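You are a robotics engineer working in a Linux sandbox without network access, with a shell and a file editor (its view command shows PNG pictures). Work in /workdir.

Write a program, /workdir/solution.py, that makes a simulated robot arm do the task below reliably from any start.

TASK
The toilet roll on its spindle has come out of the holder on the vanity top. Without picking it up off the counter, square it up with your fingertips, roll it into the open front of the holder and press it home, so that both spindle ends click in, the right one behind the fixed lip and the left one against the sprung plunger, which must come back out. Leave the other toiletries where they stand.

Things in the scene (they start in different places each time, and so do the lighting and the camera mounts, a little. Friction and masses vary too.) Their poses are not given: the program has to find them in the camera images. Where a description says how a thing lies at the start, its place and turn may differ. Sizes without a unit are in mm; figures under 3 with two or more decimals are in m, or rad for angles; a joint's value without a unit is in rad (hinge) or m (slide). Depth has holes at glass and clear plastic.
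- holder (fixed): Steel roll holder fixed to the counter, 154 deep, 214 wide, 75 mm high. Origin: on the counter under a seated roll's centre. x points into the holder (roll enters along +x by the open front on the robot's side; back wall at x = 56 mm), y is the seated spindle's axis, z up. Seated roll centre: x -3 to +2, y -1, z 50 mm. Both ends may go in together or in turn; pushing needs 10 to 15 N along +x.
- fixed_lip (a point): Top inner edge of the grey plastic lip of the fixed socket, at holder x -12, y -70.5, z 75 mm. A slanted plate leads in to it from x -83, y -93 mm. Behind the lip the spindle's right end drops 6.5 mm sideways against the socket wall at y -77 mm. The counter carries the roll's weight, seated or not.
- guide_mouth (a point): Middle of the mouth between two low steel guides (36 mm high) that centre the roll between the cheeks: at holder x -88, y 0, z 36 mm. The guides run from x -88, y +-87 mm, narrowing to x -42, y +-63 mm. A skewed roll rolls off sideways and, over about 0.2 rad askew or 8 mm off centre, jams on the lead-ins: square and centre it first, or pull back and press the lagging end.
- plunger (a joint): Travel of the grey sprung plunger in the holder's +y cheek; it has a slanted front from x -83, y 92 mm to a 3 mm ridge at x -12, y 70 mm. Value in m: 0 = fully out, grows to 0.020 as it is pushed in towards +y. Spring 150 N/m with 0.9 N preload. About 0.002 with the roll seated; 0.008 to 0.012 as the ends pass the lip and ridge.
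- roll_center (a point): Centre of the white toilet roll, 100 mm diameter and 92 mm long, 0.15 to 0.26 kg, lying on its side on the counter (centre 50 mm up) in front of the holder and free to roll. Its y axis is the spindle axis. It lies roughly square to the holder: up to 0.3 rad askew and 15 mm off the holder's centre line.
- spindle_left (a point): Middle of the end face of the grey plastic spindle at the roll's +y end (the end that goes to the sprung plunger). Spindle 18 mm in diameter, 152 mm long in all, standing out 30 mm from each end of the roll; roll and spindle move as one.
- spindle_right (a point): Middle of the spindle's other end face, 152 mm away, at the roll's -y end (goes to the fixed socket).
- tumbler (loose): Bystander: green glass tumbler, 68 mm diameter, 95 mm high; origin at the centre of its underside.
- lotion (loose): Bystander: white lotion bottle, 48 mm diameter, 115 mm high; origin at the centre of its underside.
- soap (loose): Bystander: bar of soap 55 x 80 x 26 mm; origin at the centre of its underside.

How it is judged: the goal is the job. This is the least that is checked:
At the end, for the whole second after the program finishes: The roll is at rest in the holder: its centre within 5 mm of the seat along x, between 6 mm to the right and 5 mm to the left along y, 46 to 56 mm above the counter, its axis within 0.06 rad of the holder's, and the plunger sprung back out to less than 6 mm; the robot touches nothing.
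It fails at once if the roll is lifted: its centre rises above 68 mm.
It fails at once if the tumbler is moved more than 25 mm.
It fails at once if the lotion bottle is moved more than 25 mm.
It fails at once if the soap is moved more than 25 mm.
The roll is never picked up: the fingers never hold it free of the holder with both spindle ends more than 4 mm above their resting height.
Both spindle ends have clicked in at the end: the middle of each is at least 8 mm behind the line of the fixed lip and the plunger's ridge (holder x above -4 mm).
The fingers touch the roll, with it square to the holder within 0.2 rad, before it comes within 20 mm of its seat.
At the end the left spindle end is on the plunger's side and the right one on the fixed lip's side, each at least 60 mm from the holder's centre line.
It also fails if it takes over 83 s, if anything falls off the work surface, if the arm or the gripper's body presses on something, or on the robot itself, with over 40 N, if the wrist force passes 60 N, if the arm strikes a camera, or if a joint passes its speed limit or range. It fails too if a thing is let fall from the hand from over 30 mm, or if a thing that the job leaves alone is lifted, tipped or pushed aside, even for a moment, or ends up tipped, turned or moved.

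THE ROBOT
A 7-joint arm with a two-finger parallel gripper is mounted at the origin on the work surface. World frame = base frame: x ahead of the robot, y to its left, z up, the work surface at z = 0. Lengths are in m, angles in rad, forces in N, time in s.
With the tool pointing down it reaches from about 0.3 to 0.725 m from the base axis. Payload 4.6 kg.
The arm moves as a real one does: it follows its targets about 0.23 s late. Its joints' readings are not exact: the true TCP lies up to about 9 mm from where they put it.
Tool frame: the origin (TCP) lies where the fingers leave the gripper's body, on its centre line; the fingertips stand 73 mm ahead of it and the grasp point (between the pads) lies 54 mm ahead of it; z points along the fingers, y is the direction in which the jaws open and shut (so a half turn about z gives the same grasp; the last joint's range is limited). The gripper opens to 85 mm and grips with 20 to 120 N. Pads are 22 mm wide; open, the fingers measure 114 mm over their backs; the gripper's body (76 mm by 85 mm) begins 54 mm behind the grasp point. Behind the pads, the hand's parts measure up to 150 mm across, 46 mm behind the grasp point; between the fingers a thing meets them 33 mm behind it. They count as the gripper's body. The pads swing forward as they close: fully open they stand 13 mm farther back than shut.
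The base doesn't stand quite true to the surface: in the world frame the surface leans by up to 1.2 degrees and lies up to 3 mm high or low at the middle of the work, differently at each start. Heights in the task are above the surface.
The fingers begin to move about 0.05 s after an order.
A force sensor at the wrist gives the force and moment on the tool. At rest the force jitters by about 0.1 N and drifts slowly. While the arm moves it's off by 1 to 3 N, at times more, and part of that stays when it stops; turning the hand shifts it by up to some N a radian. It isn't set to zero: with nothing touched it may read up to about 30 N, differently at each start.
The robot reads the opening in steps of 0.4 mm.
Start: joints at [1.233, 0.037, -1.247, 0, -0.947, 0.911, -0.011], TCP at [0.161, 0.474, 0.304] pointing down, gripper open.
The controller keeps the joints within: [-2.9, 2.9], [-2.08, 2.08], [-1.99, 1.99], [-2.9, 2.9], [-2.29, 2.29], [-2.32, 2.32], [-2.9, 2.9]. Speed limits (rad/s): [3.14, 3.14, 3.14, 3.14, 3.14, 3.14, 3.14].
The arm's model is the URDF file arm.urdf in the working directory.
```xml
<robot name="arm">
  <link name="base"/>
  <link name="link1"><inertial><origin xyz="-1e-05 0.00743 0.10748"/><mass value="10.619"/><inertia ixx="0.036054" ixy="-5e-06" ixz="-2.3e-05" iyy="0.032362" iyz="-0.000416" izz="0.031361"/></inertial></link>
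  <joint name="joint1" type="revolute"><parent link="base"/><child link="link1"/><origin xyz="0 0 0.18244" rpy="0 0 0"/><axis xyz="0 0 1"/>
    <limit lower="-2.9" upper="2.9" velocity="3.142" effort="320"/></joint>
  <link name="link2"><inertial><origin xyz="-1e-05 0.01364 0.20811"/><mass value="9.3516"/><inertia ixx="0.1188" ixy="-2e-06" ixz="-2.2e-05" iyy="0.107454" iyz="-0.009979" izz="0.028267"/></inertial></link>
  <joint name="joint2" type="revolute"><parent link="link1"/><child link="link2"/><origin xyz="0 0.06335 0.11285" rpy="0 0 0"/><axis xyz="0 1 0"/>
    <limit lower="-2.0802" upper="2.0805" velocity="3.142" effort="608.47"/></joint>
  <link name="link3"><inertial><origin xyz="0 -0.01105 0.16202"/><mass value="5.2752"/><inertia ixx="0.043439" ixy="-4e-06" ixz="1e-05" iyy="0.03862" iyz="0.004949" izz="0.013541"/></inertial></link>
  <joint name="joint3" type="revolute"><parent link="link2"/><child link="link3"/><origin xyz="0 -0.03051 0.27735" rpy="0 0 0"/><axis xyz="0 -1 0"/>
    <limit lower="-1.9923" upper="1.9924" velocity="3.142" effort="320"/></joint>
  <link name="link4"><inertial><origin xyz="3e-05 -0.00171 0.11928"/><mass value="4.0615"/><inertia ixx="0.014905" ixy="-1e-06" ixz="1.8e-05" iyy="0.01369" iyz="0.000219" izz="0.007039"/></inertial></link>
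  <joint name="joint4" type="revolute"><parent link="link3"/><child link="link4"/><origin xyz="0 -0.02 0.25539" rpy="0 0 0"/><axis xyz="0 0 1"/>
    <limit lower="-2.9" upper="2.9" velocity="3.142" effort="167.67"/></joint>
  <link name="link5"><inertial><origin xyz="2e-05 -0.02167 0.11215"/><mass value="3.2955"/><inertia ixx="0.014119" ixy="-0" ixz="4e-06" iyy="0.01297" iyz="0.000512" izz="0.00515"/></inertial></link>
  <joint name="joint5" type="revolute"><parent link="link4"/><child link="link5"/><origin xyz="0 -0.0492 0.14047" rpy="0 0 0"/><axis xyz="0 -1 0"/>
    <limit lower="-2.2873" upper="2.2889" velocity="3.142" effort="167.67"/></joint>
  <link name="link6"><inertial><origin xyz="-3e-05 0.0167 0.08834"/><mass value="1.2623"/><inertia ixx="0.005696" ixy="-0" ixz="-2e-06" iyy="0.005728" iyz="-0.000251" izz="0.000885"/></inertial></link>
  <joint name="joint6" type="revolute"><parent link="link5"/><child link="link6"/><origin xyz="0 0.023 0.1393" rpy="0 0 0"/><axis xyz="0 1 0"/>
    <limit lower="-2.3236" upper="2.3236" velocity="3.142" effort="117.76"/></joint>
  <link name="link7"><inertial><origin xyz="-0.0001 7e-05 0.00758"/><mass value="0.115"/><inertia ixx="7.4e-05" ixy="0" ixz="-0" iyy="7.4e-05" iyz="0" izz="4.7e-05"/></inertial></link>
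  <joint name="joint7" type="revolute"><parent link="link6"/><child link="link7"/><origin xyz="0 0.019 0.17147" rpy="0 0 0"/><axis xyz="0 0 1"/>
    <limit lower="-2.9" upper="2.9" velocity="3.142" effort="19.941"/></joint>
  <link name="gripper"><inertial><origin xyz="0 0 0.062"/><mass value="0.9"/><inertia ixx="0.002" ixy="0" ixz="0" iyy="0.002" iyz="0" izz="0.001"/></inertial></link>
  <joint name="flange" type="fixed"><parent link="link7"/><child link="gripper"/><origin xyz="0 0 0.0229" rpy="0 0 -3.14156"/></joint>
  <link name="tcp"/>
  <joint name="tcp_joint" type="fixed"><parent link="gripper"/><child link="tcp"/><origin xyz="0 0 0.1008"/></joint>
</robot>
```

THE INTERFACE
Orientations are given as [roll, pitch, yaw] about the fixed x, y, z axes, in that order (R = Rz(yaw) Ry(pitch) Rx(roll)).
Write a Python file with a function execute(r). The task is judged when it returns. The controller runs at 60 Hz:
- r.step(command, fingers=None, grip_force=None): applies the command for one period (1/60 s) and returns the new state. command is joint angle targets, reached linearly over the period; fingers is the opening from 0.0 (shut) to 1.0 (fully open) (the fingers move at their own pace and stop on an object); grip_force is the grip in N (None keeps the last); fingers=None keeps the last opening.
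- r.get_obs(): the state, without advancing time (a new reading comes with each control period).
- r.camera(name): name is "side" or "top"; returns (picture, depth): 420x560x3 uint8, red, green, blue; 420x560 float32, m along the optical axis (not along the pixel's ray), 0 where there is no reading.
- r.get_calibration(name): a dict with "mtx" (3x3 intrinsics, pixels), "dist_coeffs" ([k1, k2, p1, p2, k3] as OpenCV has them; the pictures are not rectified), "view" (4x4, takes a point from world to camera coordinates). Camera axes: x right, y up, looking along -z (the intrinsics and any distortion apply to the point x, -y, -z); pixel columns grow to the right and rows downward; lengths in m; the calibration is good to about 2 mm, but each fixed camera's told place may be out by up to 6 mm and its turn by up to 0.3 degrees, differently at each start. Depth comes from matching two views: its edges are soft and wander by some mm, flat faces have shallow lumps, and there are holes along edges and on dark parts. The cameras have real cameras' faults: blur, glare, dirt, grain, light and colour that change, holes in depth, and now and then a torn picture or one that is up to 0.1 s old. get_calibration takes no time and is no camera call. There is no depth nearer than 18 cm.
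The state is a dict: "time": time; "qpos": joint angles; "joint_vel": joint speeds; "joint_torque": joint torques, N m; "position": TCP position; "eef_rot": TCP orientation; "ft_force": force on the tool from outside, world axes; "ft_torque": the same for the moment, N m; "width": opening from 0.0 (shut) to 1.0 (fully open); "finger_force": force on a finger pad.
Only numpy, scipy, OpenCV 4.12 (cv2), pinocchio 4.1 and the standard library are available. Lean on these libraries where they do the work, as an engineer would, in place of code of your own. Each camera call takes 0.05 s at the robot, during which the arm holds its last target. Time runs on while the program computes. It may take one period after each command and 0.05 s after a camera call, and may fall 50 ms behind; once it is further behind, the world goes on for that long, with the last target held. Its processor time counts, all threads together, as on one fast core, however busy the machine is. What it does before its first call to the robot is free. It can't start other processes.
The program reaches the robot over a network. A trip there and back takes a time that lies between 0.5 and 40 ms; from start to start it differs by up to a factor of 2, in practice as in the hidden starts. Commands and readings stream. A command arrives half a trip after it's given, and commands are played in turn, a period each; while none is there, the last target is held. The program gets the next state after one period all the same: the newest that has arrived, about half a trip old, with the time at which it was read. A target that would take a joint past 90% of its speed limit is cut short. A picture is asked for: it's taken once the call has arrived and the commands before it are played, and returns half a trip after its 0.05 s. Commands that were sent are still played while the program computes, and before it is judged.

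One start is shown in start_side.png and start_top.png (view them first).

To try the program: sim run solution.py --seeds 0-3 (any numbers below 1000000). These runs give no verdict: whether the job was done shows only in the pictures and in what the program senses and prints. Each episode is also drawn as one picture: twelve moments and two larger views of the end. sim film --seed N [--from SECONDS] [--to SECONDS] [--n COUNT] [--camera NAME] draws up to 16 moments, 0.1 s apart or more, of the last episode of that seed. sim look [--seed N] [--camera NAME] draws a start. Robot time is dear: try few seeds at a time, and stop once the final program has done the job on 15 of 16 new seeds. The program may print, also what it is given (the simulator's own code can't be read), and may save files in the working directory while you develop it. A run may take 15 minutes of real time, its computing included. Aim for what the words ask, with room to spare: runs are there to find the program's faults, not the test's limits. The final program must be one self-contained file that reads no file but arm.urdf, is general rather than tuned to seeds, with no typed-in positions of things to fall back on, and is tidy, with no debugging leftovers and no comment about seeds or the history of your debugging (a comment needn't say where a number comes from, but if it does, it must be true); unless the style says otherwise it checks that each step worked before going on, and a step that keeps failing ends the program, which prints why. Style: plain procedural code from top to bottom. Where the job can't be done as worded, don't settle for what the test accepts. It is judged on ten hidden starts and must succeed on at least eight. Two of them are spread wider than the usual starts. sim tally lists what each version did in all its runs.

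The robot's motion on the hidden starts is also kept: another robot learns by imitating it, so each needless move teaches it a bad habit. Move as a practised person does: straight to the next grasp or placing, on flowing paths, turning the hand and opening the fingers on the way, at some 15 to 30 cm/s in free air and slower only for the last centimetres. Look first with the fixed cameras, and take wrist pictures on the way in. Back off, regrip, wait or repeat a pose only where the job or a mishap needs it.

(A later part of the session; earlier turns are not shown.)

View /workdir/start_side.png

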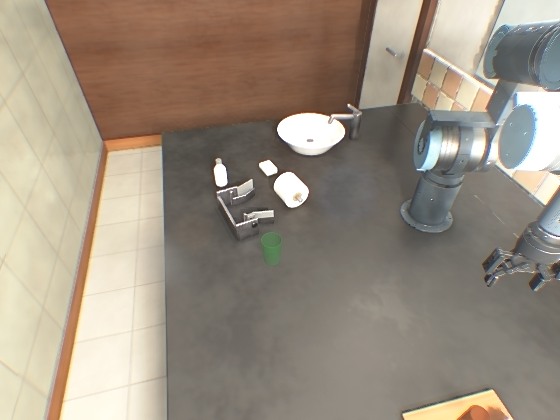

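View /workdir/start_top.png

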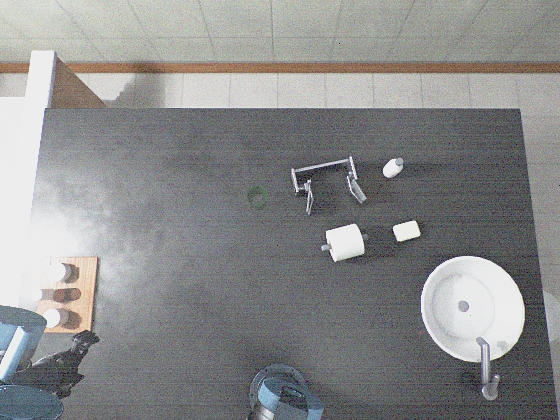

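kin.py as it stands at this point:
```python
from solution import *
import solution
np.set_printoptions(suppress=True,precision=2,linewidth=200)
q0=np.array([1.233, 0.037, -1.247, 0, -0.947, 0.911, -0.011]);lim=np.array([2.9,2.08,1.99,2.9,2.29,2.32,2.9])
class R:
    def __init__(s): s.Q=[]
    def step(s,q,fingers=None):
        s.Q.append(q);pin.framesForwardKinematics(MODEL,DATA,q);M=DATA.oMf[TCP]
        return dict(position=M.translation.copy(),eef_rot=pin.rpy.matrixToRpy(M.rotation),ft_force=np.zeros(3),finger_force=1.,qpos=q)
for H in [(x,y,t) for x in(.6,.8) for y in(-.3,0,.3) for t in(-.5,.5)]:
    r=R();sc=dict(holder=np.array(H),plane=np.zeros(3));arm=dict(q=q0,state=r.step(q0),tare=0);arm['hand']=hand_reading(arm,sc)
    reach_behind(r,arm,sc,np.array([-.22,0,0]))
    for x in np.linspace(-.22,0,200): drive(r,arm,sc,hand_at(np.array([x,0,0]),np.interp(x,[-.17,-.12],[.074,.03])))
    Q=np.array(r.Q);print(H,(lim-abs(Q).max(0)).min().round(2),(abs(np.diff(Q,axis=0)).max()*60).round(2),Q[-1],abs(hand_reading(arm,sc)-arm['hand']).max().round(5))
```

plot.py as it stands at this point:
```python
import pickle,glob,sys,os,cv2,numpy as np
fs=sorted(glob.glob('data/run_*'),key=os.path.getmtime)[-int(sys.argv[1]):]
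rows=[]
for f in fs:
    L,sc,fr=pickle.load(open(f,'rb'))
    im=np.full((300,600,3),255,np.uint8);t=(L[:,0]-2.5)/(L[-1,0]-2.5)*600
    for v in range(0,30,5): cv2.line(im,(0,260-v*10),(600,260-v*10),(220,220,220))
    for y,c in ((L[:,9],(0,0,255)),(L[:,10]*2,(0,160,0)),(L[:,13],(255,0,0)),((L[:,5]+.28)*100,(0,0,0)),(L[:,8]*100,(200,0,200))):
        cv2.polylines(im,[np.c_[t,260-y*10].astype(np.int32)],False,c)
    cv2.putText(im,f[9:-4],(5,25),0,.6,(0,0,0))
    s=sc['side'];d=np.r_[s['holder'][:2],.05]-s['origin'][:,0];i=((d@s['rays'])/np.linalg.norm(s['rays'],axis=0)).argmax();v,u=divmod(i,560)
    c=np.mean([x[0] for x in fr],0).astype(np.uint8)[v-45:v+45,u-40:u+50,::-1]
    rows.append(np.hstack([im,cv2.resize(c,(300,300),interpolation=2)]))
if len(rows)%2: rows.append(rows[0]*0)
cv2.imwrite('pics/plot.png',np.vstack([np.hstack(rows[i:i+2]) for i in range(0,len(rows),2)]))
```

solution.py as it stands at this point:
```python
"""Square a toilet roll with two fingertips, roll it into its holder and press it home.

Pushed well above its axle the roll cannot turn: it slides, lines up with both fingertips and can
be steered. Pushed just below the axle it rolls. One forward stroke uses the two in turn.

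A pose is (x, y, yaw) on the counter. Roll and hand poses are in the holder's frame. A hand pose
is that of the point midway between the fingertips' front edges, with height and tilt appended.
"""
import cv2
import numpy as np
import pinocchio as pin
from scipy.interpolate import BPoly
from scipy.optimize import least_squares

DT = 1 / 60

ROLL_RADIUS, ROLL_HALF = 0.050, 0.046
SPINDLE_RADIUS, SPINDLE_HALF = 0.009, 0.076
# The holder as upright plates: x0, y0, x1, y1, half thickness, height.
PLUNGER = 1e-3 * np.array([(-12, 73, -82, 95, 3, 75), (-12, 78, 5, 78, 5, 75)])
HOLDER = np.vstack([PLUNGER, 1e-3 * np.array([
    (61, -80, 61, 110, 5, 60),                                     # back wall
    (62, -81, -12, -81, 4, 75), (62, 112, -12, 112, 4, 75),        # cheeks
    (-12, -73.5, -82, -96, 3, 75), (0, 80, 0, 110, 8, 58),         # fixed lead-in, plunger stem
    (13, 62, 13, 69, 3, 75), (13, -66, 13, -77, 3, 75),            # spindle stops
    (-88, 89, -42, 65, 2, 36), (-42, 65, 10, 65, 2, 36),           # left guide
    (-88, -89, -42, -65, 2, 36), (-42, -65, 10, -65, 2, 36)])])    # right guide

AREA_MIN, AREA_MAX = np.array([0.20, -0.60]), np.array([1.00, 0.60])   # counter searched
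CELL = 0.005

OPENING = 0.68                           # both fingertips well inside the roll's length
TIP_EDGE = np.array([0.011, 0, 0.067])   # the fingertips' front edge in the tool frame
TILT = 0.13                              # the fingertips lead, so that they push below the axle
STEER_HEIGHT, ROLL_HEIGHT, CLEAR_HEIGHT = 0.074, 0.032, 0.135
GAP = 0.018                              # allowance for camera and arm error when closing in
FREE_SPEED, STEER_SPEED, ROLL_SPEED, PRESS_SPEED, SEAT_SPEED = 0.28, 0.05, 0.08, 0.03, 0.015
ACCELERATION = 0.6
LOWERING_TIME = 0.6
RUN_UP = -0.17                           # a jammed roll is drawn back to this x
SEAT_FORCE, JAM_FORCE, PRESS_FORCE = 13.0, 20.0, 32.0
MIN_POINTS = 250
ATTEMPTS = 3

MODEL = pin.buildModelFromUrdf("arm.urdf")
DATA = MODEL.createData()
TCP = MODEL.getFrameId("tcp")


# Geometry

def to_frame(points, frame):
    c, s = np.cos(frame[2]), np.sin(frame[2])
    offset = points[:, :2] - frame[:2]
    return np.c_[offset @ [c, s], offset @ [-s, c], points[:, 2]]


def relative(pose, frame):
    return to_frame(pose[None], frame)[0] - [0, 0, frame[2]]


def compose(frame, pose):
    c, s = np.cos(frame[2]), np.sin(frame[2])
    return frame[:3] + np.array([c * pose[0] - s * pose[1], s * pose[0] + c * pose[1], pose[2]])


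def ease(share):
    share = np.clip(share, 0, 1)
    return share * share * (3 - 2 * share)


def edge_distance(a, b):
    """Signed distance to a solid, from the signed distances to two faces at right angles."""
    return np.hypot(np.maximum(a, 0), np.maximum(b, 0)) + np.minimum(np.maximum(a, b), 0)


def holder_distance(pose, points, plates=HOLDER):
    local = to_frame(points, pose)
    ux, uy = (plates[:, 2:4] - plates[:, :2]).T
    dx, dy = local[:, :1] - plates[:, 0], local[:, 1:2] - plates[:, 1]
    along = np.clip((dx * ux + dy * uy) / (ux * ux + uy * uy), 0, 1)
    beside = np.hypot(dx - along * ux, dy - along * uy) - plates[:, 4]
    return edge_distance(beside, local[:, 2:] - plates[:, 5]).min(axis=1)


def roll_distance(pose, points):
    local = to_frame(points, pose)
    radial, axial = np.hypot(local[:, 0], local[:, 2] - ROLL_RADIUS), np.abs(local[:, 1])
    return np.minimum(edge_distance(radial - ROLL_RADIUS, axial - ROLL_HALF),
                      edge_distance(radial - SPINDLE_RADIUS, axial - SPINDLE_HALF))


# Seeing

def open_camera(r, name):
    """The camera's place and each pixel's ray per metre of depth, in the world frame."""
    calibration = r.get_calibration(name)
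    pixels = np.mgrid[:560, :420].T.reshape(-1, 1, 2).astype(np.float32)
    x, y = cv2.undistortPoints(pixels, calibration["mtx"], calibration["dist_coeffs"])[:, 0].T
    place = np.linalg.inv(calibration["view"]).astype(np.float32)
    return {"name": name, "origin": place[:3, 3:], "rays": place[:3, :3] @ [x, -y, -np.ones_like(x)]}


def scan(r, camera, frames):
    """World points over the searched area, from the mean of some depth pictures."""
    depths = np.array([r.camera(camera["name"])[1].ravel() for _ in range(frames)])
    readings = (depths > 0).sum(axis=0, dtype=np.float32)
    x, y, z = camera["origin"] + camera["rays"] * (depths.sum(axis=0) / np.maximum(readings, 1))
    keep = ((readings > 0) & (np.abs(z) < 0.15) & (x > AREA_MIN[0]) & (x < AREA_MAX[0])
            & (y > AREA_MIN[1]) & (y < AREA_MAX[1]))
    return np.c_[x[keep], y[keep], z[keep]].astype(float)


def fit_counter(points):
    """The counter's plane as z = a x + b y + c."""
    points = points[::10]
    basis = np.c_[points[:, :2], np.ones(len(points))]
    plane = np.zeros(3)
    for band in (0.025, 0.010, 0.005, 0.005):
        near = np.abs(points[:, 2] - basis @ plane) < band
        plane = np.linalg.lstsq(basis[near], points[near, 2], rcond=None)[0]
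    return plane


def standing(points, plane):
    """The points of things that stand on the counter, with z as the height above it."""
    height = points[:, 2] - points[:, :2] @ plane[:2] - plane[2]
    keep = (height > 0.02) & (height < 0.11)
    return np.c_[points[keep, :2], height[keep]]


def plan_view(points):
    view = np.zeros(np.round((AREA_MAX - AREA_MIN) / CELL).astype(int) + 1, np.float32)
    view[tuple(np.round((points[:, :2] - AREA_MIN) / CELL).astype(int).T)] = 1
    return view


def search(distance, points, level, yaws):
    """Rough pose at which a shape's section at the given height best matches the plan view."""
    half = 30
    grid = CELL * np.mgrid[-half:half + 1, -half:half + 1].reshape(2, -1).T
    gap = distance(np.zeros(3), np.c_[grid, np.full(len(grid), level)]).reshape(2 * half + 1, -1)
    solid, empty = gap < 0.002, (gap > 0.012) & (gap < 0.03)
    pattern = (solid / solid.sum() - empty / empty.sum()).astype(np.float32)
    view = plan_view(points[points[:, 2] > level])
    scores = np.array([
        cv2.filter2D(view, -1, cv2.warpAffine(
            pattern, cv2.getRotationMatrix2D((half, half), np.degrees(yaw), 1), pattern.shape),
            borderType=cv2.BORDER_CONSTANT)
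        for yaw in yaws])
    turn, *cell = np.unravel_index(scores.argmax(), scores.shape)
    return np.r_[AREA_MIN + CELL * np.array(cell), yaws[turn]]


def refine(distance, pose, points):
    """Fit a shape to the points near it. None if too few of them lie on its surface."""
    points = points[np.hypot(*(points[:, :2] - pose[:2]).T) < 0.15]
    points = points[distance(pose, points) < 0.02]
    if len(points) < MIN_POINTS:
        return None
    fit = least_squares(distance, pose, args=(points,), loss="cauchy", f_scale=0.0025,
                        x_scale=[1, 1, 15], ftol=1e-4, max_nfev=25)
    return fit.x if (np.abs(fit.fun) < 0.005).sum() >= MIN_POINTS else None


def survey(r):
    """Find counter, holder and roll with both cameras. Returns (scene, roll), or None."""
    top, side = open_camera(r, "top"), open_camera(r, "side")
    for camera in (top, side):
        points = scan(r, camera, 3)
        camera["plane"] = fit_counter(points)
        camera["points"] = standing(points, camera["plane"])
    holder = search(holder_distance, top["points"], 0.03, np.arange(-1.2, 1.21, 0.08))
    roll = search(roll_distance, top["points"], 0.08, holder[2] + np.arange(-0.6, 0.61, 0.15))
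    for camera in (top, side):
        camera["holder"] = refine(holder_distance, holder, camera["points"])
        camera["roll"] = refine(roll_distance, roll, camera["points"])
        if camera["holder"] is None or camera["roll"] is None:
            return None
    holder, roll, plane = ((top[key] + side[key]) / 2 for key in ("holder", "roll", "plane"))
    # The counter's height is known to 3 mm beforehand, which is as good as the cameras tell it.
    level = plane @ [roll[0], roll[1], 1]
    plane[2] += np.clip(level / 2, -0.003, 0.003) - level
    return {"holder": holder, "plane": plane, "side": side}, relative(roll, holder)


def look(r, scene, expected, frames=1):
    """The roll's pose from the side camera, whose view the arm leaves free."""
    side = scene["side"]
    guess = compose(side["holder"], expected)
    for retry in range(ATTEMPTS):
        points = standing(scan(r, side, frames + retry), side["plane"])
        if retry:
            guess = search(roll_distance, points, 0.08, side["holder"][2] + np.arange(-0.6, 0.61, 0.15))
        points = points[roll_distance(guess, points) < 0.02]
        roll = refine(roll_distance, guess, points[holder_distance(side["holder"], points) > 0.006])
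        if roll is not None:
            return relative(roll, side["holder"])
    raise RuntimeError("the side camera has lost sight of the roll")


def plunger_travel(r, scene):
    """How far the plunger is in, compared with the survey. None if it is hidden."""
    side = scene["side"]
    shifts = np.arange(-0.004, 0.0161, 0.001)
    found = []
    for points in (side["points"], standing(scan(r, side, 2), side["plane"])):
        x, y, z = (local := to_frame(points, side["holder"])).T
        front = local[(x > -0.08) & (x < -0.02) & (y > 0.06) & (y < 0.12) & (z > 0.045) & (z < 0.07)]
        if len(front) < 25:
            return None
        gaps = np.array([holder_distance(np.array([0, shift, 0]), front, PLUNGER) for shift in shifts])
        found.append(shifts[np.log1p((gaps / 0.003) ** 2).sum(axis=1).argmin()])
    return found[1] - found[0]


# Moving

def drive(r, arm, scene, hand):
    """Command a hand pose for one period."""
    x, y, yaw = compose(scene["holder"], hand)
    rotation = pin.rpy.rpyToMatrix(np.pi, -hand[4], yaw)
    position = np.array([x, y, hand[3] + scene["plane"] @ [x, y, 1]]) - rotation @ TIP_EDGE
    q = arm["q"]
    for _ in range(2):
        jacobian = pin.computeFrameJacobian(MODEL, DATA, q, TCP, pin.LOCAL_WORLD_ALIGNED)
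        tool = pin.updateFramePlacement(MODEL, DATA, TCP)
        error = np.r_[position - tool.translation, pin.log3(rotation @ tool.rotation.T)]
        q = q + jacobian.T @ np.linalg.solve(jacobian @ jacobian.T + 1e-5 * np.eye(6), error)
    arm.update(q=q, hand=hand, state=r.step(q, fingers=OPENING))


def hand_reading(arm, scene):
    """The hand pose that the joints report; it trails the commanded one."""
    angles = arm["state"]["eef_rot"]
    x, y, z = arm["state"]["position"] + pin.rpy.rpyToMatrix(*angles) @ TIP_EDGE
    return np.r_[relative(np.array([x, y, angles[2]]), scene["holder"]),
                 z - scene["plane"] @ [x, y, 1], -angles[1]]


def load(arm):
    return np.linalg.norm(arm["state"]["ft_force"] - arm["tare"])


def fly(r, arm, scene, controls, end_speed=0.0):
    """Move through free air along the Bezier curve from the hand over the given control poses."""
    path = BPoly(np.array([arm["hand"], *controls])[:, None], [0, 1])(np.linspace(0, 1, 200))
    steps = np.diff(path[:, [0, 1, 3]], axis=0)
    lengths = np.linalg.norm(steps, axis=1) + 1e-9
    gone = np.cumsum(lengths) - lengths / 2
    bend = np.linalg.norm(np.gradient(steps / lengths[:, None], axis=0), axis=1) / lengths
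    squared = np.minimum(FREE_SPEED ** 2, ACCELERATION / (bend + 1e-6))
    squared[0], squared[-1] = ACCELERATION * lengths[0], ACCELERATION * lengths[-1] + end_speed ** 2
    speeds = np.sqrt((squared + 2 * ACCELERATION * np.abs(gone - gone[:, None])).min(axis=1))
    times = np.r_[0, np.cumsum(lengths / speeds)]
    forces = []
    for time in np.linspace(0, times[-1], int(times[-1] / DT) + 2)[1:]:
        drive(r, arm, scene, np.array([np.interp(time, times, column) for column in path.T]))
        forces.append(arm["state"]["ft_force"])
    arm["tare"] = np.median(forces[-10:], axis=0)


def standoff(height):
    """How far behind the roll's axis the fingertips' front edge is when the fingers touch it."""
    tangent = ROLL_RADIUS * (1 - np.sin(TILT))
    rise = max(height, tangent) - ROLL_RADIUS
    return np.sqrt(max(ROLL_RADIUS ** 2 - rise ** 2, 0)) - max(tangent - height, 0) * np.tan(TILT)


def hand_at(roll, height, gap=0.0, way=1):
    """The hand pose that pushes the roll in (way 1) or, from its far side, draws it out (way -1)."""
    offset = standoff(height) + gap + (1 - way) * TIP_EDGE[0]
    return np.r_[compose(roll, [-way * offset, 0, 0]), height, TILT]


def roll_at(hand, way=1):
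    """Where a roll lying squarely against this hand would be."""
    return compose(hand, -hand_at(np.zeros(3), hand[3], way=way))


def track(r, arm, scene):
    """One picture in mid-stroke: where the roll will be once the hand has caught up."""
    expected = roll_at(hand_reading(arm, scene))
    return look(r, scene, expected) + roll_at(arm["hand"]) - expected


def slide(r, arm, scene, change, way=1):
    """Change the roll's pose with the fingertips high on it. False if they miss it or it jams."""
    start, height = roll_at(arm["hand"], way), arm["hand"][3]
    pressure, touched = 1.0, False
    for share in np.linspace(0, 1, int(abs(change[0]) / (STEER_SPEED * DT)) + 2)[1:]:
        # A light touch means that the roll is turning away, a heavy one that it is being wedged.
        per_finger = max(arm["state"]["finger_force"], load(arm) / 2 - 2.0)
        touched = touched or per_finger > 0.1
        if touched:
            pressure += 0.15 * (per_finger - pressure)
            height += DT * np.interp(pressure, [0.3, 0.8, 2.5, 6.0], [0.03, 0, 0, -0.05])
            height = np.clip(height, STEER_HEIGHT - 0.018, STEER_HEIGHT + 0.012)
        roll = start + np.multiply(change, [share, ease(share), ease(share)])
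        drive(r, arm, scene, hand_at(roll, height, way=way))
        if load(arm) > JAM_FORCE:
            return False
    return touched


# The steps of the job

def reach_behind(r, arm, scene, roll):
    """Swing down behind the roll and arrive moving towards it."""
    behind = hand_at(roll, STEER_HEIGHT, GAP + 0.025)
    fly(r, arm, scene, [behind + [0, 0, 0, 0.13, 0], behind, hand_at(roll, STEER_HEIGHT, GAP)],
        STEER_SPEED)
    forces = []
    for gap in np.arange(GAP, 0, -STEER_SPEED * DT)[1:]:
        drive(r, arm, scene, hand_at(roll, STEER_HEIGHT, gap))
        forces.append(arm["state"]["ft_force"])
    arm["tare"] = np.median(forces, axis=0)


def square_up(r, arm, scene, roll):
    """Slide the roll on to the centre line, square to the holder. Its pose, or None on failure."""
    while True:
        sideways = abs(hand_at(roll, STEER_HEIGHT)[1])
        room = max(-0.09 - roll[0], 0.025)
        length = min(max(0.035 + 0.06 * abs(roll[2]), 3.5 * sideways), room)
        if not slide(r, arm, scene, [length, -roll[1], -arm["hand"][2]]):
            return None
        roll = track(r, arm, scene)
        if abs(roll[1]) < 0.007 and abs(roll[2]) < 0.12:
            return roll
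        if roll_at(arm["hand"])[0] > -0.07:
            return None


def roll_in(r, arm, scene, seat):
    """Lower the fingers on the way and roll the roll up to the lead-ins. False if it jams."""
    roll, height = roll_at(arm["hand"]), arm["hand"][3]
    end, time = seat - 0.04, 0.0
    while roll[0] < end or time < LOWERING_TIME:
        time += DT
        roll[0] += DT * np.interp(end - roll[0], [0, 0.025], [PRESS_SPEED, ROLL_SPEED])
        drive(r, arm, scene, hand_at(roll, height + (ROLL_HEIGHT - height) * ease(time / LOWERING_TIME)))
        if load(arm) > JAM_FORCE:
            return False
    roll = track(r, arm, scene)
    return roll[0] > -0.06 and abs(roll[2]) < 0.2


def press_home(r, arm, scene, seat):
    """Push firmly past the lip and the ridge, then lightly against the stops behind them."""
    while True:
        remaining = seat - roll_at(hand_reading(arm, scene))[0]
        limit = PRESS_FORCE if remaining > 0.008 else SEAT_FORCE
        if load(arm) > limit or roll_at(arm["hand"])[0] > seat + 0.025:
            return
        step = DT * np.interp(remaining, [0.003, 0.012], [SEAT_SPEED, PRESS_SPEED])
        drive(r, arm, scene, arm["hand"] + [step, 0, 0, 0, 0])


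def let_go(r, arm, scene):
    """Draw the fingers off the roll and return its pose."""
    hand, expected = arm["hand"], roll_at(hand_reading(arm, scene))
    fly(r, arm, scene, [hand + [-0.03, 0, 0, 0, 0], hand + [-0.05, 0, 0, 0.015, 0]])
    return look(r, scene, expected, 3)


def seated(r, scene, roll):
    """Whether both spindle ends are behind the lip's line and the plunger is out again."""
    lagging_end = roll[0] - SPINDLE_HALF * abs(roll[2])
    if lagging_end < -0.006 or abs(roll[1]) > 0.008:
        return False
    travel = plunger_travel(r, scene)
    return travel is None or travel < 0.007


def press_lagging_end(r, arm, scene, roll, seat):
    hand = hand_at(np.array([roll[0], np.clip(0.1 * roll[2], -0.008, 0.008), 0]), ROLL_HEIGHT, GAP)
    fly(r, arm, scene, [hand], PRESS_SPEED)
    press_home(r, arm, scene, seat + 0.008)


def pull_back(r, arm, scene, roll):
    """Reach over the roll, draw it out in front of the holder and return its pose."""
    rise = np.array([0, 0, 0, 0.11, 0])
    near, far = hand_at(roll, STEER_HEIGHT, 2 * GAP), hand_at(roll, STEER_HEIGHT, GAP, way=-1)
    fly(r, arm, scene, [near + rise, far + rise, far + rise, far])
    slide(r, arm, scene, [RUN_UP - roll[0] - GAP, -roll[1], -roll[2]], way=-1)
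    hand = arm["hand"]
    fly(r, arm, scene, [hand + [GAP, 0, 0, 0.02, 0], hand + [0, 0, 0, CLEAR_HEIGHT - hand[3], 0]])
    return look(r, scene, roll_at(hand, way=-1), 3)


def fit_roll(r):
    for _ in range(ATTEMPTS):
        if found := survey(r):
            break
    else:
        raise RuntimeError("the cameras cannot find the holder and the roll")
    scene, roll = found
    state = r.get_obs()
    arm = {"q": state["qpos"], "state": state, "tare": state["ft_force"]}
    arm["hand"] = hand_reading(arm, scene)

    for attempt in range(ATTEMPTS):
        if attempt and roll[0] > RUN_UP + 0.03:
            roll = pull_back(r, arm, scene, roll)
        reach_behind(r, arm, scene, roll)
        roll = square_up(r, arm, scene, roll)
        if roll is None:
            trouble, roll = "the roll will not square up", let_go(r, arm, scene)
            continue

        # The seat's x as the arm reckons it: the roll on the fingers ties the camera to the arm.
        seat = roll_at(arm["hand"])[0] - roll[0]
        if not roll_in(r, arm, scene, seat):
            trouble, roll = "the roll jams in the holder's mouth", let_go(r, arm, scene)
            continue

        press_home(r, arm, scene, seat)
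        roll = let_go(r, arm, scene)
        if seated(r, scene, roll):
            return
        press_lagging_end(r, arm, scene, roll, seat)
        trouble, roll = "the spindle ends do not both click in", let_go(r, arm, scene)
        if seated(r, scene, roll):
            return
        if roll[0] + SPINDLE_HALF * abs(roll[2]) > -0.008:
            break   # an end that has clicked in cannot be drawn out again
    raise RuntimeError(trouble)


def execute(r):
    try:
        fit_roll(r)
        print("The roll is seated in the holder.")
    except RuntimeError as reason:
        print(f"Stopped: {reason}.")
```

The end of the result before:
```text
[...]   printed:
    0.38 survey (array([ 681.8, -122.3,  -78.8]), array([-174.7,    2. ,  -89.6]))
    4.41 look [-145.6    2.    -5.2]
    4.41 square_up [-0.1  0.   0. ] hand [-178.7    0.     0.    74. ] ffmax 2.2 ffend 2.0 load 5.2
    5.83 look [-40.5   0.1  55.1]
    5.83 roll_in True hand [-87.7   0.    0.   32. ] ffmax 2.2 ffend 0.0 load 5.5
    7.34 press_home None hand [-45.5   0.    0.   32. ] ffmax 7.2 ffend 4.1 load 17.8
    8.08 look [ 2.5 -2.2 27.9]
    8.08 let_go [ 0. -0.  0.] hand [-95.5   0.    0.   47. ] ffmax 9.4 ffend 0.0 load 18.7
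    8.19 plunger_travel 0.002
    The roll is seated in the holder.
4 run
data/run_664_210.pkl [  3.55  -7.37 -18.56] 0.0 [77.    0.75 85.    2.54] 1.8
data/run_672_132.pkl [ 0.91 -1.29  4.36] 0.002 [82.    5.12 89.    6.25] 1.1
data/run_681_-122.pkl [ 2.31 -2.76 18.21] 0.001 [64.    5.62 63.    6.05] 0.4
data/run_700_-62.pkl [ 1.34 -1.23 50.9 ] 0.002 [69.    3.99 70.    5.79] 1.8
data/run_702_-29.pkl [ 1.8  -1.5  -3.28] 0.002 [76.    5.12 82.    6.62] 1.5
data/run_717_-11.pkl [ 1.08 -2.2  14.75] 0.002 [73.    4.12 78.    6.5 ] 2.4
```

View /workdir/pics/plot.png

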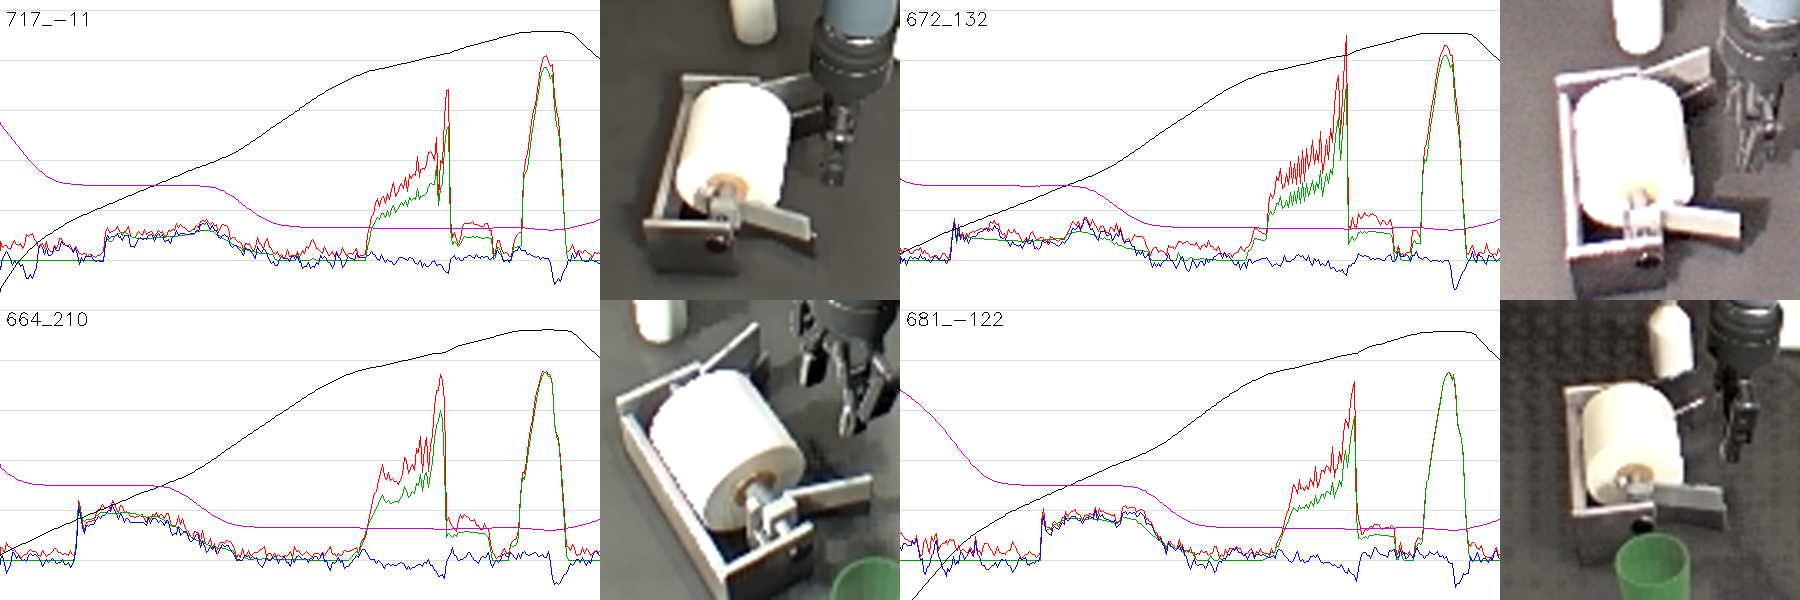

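```bash
cd /workdir; cat > off2.py <<'E'
from solution import *
import pickle,glob
np.set_printoptions(suppress=True,precision=1,linewidth=200)
ims=[]
for f in sorted(glob.glob('data/run_*')):
    L,sc,fr=pickle.load(open(f,'rb'));s=sc['side'];P=s['points'];P=P[holder_distance(s['holder'],P)<.02]
    i=L[:-80,9].argmax();print(f,'peak F',to_frame(L[i:i+1,11:14],np.r_[0,0,sc['holder'][2]]))
    print(np.array([np.log1p((holder_distance(compose(s['holder'],[0,y,0]),P)/.0025)**2).sum() for y in np.arange(-8,9,1)/1e3]).astype(int))
    Q=to_frame(P,s['holder']);im=np.zeros((440,600,3),np.uint8)
    col=cv2.applyColorMap(np.clip((Q[:,2]-.02)/.06*255,0,255).astype(np.uint8)[:,None],cv2.COLORMAP_TURBO)[:,0]
    for w in HOLDER: cv2.line(im,(int((.15-w[1])*2000),int((.1-w[0])*2000)),(int((.15-w[3])*2000),int((.1-w[2])*2000)),(70,70,70),int(w[4]*4000))
    for p,cl in zip(Q,col): cv2.circle(im,(int((.15-p[1])*2000),int((.1-p[0])*2000)),1,cl.tolist(),-1)
    ims.append(im)
cv2.imwrite('pics/h.png',np.vstack([np.hstack(ims[:3]),np.hstack(ims[3:6])]))
E
python off2.py
```

View /workdir/pics/h.png

```text
data/run_664_210.pkl peak F [[-15.3  10.2  -1.5]]
[1007  884  869  970 1125 1236 1257 1207 1176 1216 1342 1530 1755 1996 2238 2471 2690]
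data/run_672_132.pkl peak F [[-14.2  11.7  -1.1]]
[2352 2160 1959 1742 1504 1255 1024  855  793  846  981 1139 1243 1259 1216 1193 1240]
data/run_681_-122.pkl peak F [[-13.2  10.6  -1.5]]
[1796 1637 1469 1291 1112  939  795  702  670  695  755  820  856  877  893  916  958]
data/run_700_-62.pkl peak F [[-16.4  13.   -2.4]]
[2110 1922 1728 1528 1323 1125  956  841  798  821  892  977 1035 1057 1057 1063 1115]
data/run_702_-29.pkl peak F [[-13.    9.1  -1.6]]
[2196 1999 1787 1569 1349 1144  975  859  820  851  923  998 1065 1091 1088 1093 1147]
data/run_717_-11.pkl peak F [[-9.5  7.7 -0.6]]
[2162 1976 1787 1588 1383 1185 1016  903  862  905  991 1084 1146 1179 1199 1232 1296]
```

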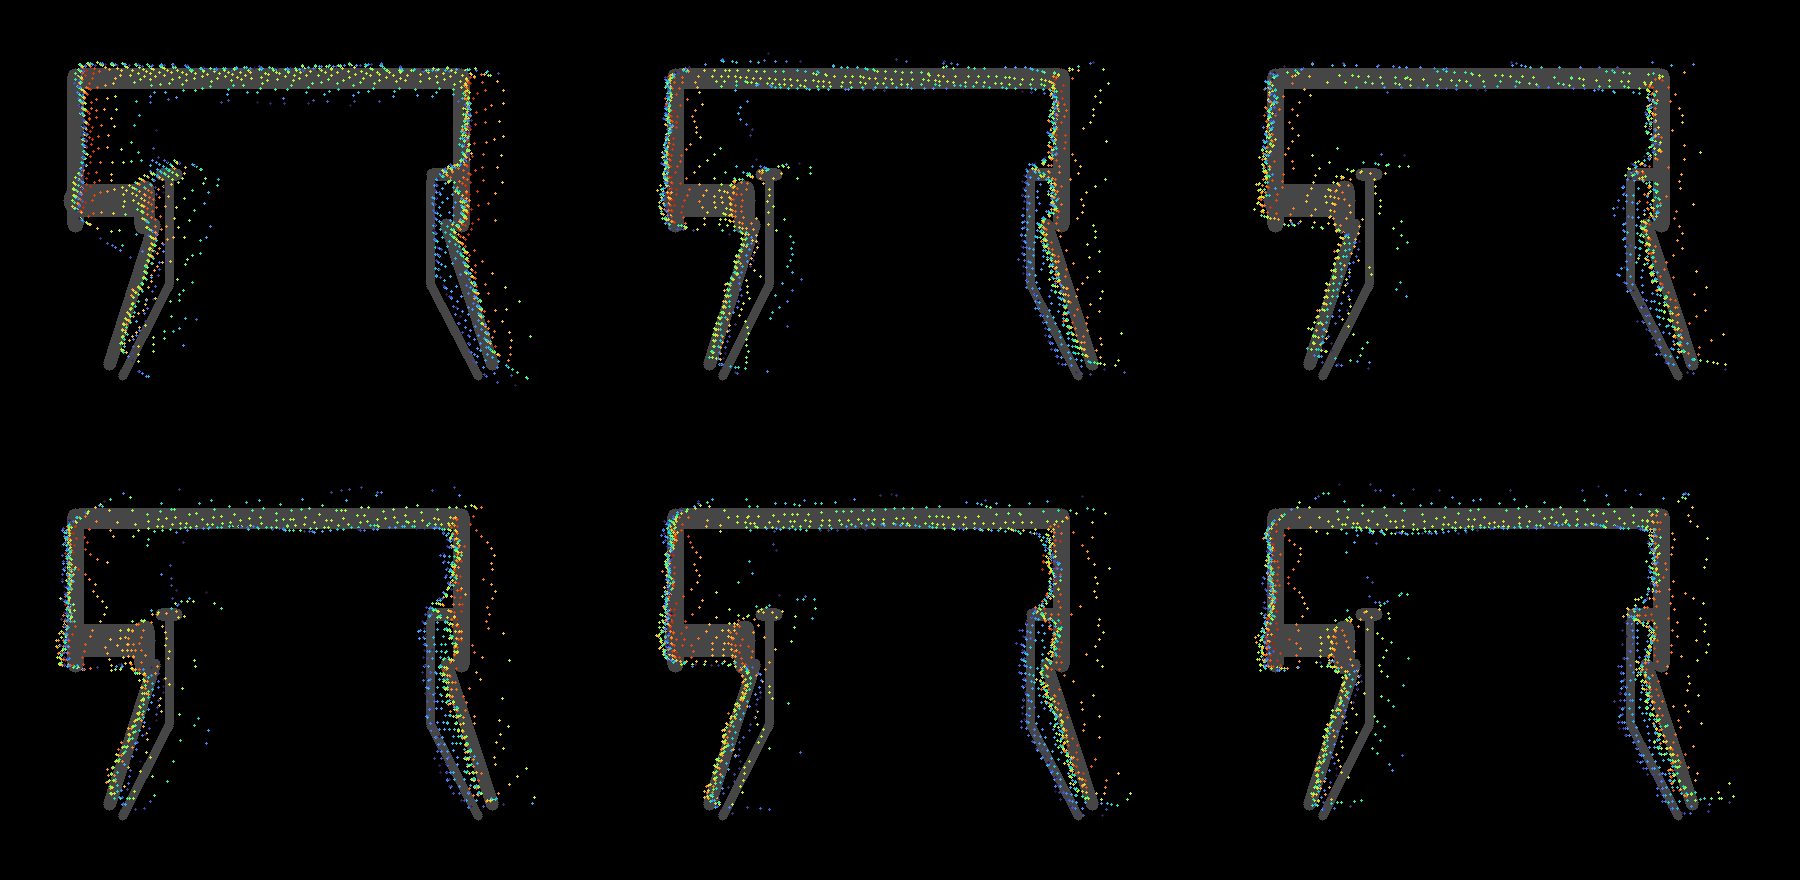

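```bash
cd /workdir; python - <<'E'
s=open('solution.py').read()
def rep(a,b):
    global s
    assert s.count(a)==1,a
    s=s.replace(a,b)
rep('''        camera["holder"] = refine(holder_distance, holder, camera["points"])
''','''        camera["holder"] = refine_holder(camera, holder)
''')
rep('''def survey(r):''','''def refine_holder(camera, guess):
    """A second fit, begun farther from the camera, keeps the points on the plates' near faces."""
    pose = refine(holder_distance, guess, camera["points"])
    if pose is None:
        return None
    sight = np.r_[pose[:2], 0] - camera["origin"][:, 0]
    pose[:2] += 0.008 * sight[:2] / np.linalg.norm(sight)
    return refine(holder_distance, pose, camera["points"])


def survey(r):''')
i=s.index('    shifts = np.arange');j=s.index('# Moving')
s=s[:i]+'''    found = []
    for points in (side["points"], standing(scan(r, side, 2), side["plane"])):
        x, y, z = to_frame(points, side["holder"]).T
        outward = y - np.interp(x, [-0.083, -0.012], [0.092, 0.070])
        on_front = (np.abs(x + 0.05) < 0.025) & (np.abs(outward - 0.013) < 0.016) & (z > 0.045) & (z < 0.07)
        if on_front.sum() < 25:
            return None
        found.append(np.median(outward[on_front]))
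    return found[1] - found[0]


'''+s[j:]
rep('''PLUNGER = 1e-3 * np.array([(-12, 73, -82, 95, 3, 75), (-12, 78, 5, 78, 5, 75)])
HOLDER = np.vstack([PLUNGER, 1e-3 * np.array([
''','''HOLDER = 1e-3 * np.array([
''')
rep('''    (-12, -73.5, -82, -96, 3, 75), (0, 80, 0, 110, 8, 58),         # fixed lead-in, plunger stem
''','''    (-12, -73.5, -82, -96, 3, 75), (-12, 73, -82, 95, 3, 75),      # lead-ins
    (-12, 78, 5, 78, 5, 75), (0, 80, 0, 110, 8, 58),               # plunger head and stem
''')
rep("2, 36)])])    # right","2, 36)])      # right")
rep("points, plates=HOLDER)","points)")
s=s.replace("plates[:","HOLDER[:")
rep('''        q = q + jacobian.T @ np.linalg.solve(jacobian @ jacobian.T + 1e-5 * np.eye(6), error)
''','''        weighted = (jacobian * JOINT_SHARES).T
        q = q + weighted @ np.linalg.solve(jacobian @ weighted + 1e-5 * np.eye(6), error)
    if (np.abs(q) > MODEL.upperPositionLimit - 0.02).any() or np.abs(q - arm["q"]).max() > 2.8 * DT:
        raise RuntimeError("the path is out of the arm's reach")
''')
rep('''TCP = MODEL.getFrameId("tcp")
''','''TCP = MODEL.getFrameId("tcp")
JOINT_SHARES = np.array([1, 1, 0.25, 1, 1, 1, 1])   # joint 3 is nearest its limit, so it moves least
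''')
rep("13.0, 20.0, 32.0","11.0, 20.0, 34.0")
rep("MIN_POINTS = 250\n","")
rep("CELL = 0.005\n","CELL = 0.005\nMIN_POINTS = 250\n")
rep("SPINDLE_RADIUS, SPINDLE_HALF = 0.009, 0.076\n","SPINDLE_RADIUS, SPINDLE_HALF = 0.009, 0.076\nLIP_Y = -0.0705\n")
rep("up to the lead-ins. False if it jams.","up to the lead-ins. Its pose, or None.")
rep('''            return False
    roll = track(r, arm, scene)
    return roll[0] > -0.06 and abs(roll[2]) < 0.2
''','''            return None
    roll = track(r, arm, scene)
    return roll if roll[0] > -0.06 and abs(roll[2]) < 0.2 else None
''')
i=s.index('def press_home');j=s.index('def let_go')
s=s[:i]+'''def press_home(r, arm, scene, roll, seat):
    """Push firmly past the lip, veering left as its lead-in does, then lightly against the stops."""
    veer = np.clip(LIP_Y + SPINDLE_HALF - roll[1], 0, 0.012)
    while True:
        remaining = seat - roll_at(hand_reading(arm, scene))[0]
        limit = PRESS_FORCE if remaining > 0.008 else SEAT_FORCE
        if load(arm) > limit or roll_at(arm["hand"])[0] > seat + 0.025:
            return
        care = max(ease((0.012 - remaining) / 0.009), ease(load(arm) / JAM_FORCE - 0.5))
        ahead = DT * (PRESS_SPEED + care * (SEAT_SPEED - PRESS_SPEED))
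        left = min(veer, 0.4 * ahead)
        veer -= left
        drive(r, arm, scene, arm["hand"] + [ahead, left, 0, 0, 0])


'''+s[j:]
rep('''def press_lagging_end(r, arm, scene, roll, seat):
''','''def press_lagging_end(r, arm, scene, roll, seat):
    """Press again nearer the end that lags, firmly all the way to the seat."""
''')
rep("press_home(r, arm, scene, seat + 0.008)","press_home(r, arm, scene, roll, seat + 0.008)")
rep("        press_home(r, arm, scene, seat)","        press_home(r, arm, scene, roll, seat)")
rep("        if not roll_in(r, arm, scene, seat):","        roll = roll_in(r, arm, scene, seat)\n        if roll is None:")
s=s.replace("fit_roll","seat_roll")
open('solution.py','w').write(s)
E
python kin.py; cat solution.py dbg.txt > dev.py; sim run dev.py --seeds 1,3,4,8,9,10 | grep -v -e picture -e let_go; python plot.py 6
```

View /workdir/pics/plot.png

```text
(0.6, -0.3, -0.5) 0.13 1.01 [-0.47  0.32 -1.41 -0.   -0.74  0.54  0.03] 0.0
(0.6, -0.3, 0.5) 0.25 1.32 [-0.63  0.47 -1.24  0.12 -0.64  0.73 -1.15] 0.0
(0.6, 0, -0.5) 0.17 0.87 [ 0.11  0.2  -1.52 -0.08 -0.95  0.37  0.62] 0.0
(0.6, 0, 0.5) 0.17 1.15 [-0.13  0.19 -1.53  0.08 -0.93  0.39 -0.64] 0.0
(0.6, 0.3, -0.5) 0.64 2.3 [ 0.61  0.48 -1.23 -0.12 -0.66  0.71  1.13] 0.0
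(0.6, 0.3, 0.5) 0.14 0.69 [ 0.45  0.33 -1.39  0.01 -0.77  0.52 -0.06] 0.0
(0.8, -0.3, -0.5) 0.41 0.72 [-0.35  0.92 -0.76 -0.02 -0.12  1.21  0.16] 0.0
(0.8, -0.3, 0.5) 0.38 0.94 [-0.47  1.16 -0.45  0.11  0.05  1.5  -0.98] 0.0
(0.8, 0, -0.5) 0.55 0.54 [ 0.07  0.75 -0.95 -0.07 -0.3   1.03  0.58] 0.0
(0.8, 0, 0.5) 0.43 0.79 [-0.08  0.75 -0.95  0.07 -0.29  1.04 -0.6 ] 0.0
(0.8, 0.3, -0.5) 0.74 0.96 [ 0.45  1.16 -0.45 -0.11  0.05  1.5   0.96] 0.0
(0.8, 0.3, 0.5) 0.53 0.61 [ 0.33  0.92 -0.76  0.02 -0.12  1.21 -0.17] 0.0
seed 1: ran (9.21 s, 0.12 s of it while the program computed)
  peaks (forces smoothed over 0.04 s; joint_speed as a share of its limit): {'wrist_N': 17.42, 'joint_speed': 0.2}
  printed:
    0.43 survey (array([665.4, 207.6, 270.4]), array([-198.7,   -0.2,  -45.8]))
    3.67 look [-174.5   -1.1  -20.5]
    3.67 square_up [-0.2 -0.  -0. ] hand [-205.3    0.     0.    74. ] ffmax 2.9 ffend 2.1 load 6.5
    5.45 look [-38.2  -1.5 -20.6]
    5.45 roll_in [-0. -0. -0.] hand [-85.3   0.    0.   32. ] ffmax 2.2 ffend 0.0 load 4.7
    6.90 press_home None hand [-44.1   7.    0.   32. ] ffmax 5.6 ffend 3.1 load 11.2
    7.64 look [ 2.9 -0.6 -2. ]
    7.75 plunger_travel 0.0012176535124928736
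    The roll is seated in the holder.
seed 3: stopped at 4.77 s: the force at the wrist passed 60 N (4.77 s, 0.18 s of it while the program computed)
  peaks (forces smoothed over 0.04 s; joint_speed as a share of its limit): {'wrist_N': 60.28, 'joint_speed': 0.26}
  printed:
    0.50 survey (array([673.4, -60.2,  45.3]), array([-207.2,   -2.6, -210.7]))
    4.52 look [-176.8   -2.4  -48.4]
    4.52 square_up [-0.2 -0.  -0. ] hand [-203.9    0.1    0.    74. ] ffmax 6.6 ffend 2.2 load 14.5
    4.60 roll_in None hand [-198.4    0.1    0.    71.8] ffmax 8.9 ffend 6.6 load 20.1
seed 4: ran (9.5 s, 0.16 s of it while the program computed)
  peaks (forces smoothed over 0.04 s; joint_speed as a share of its limit): {'wrist_N': 16.61, 'joint_speed': 0.19}
  printed:
    0.47 survey (array([ 686.6,    1.8, -252.3]), array([-189.2,   -3.9, -184.7]))
    4.11 look [-153.6   -0.5  -64.4]
    4.11 square_up [-0.1  0.  -0. ] hand [-191.4    0.1    0.    64.7] ffmax 5.6 ffend 3.1 load 13.3
    5.63 look [-47.6   0.3 -15.1]
    5.63 roll_in [-0.  0. -0.] hand [-88.6   0.1   0.   32. ] ffmax 2.5 ffend 0.0 load 6.3
    7.20 press_home None hand [-45.8   5.4   0.   32. ] ffmax 5.6 ffend 3.4 load 11.5
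    7.93 look [  1.6  -0.9 -31.1]
    8.04 plunger_travel 0.0013597495941639129
    The roll is seated in the holder.
seed 8: ran (9.39 s, 0.15 s of it while the program computed)
  peaks (forces smoothed over 0.04 s; joint_speed as a share of its limit): {'wrist_N': 18.72, 'joint_speed': 0.26}
  printed:
    0.47 survey (array([631.5,  41.2, 172.1]), array([-180.7,   -4.4,  -76.5]))
    4.12 look [-155.9   -0.8   -4.8]
    4.12 square_up [-0.1  0.   0. ] hand [-185.4    0.     0.    74. ] ffmax 2.4 ffend 2.4 load 6.3
    5.68 look [-38.1  -0.4  11.8]
    5.68 roll_in [-0. -0.  0.] hand [-84.   0.   0.  32.] ffmax 2.8 ffend 0.0 load 6.8
    7.08 press_home None hand [-43.6   5.9   0.   32. ] ffmax 5.7 ffend 3.0 load 11.1
    7.83 look [ 2.7 -1.8 -6.8]
    7.93 plunger_travel 0.0038778072190368273
    The roll is seated in the holder.
seed 9: ran (9.77 s, 0.14 s of it while the program computed)
  peaks (forces smoothed over 0.04 s; joint_speed as a share of its limit): {'wrist_N': 17.06, 'joint_speed': 0.28}
  printed:
    0.46 survey (array([658.5,  -9.5, 168.9]), array([-185.2,   12.7,  238.5]))
    4.53 look [-143.1    4.8   10.5]
    4.53 square_up [-0.1  0.  -0. ] hand [-180.8   -0.1    0.    72.9] ffmax 2.9 ffend 2.4 load 7.6
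    5.92 look [-39.6   1.    3.1]
    5.92 roll_in [-0.  0.  0.] hand [-91.8  -0.1   0.   32. ] ffmax 3.9 ffend 0.0 load 9.6
    7.45 press_home None hand [-49.6   4.3   0.   32. ] ffmax 5.7 ffend 3.4 load 12.0
    8.19 look [  4.7  -1.5 -23.2]
    8.30 plunger_travel 0.0032591693272087663
    The roll is seated in the holder.
seed 10: ran (14.29 s, 0.18 s of it while the program computed)
  peaks (forces smoothed over 0.04 s; joint_speed as a share of its limit): {'wrist_N': 42.65, 'joint_speed': 0.21}
  printed:
    0.50 survey (array([ 643.4,   60. , -217.7]), array([-192.8,  -12.7,  218.9]))
    3.27 square_up None hand [-223.9  -20.8  204.    74. ] ffmax 9.5 ffend 1.8 load 21.6
    4.01 look [-185.1  -10.8  201.2]
    6.94 look [-127.3    0.3  -37.1]
    6.94 square_up [-0.1  0.  -0.1] hand [-164.9   -0.1    0.    64.2] ffmax 5.0 ffend 1.7 load 12.2
    8.12 look [-45.1   0.4  20.7]
    8.12 roll_in [-0.  0.  0.] hand [-88.4  -0.1   0.   32. ] ffmax 1.7 ffend 0.0 load 4.9
    9.18 press_home None hand [-59.5   5.    0.   32. ] ffmax 13.5 ffend 11.9 load 34.7
    9.92 look [ -20.    -2.1 -250.5]
    11.98 press_home None hand [-38.6  -0.4   0.   32. ] ffmax 17.6 ffend 14.6 load 34.9
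    12.72 look [  1.6  -1.3 -23.8]
    12.83 plunger_travel 0.0014835187906743555
    The roll is seated in the holder.
6 run
```

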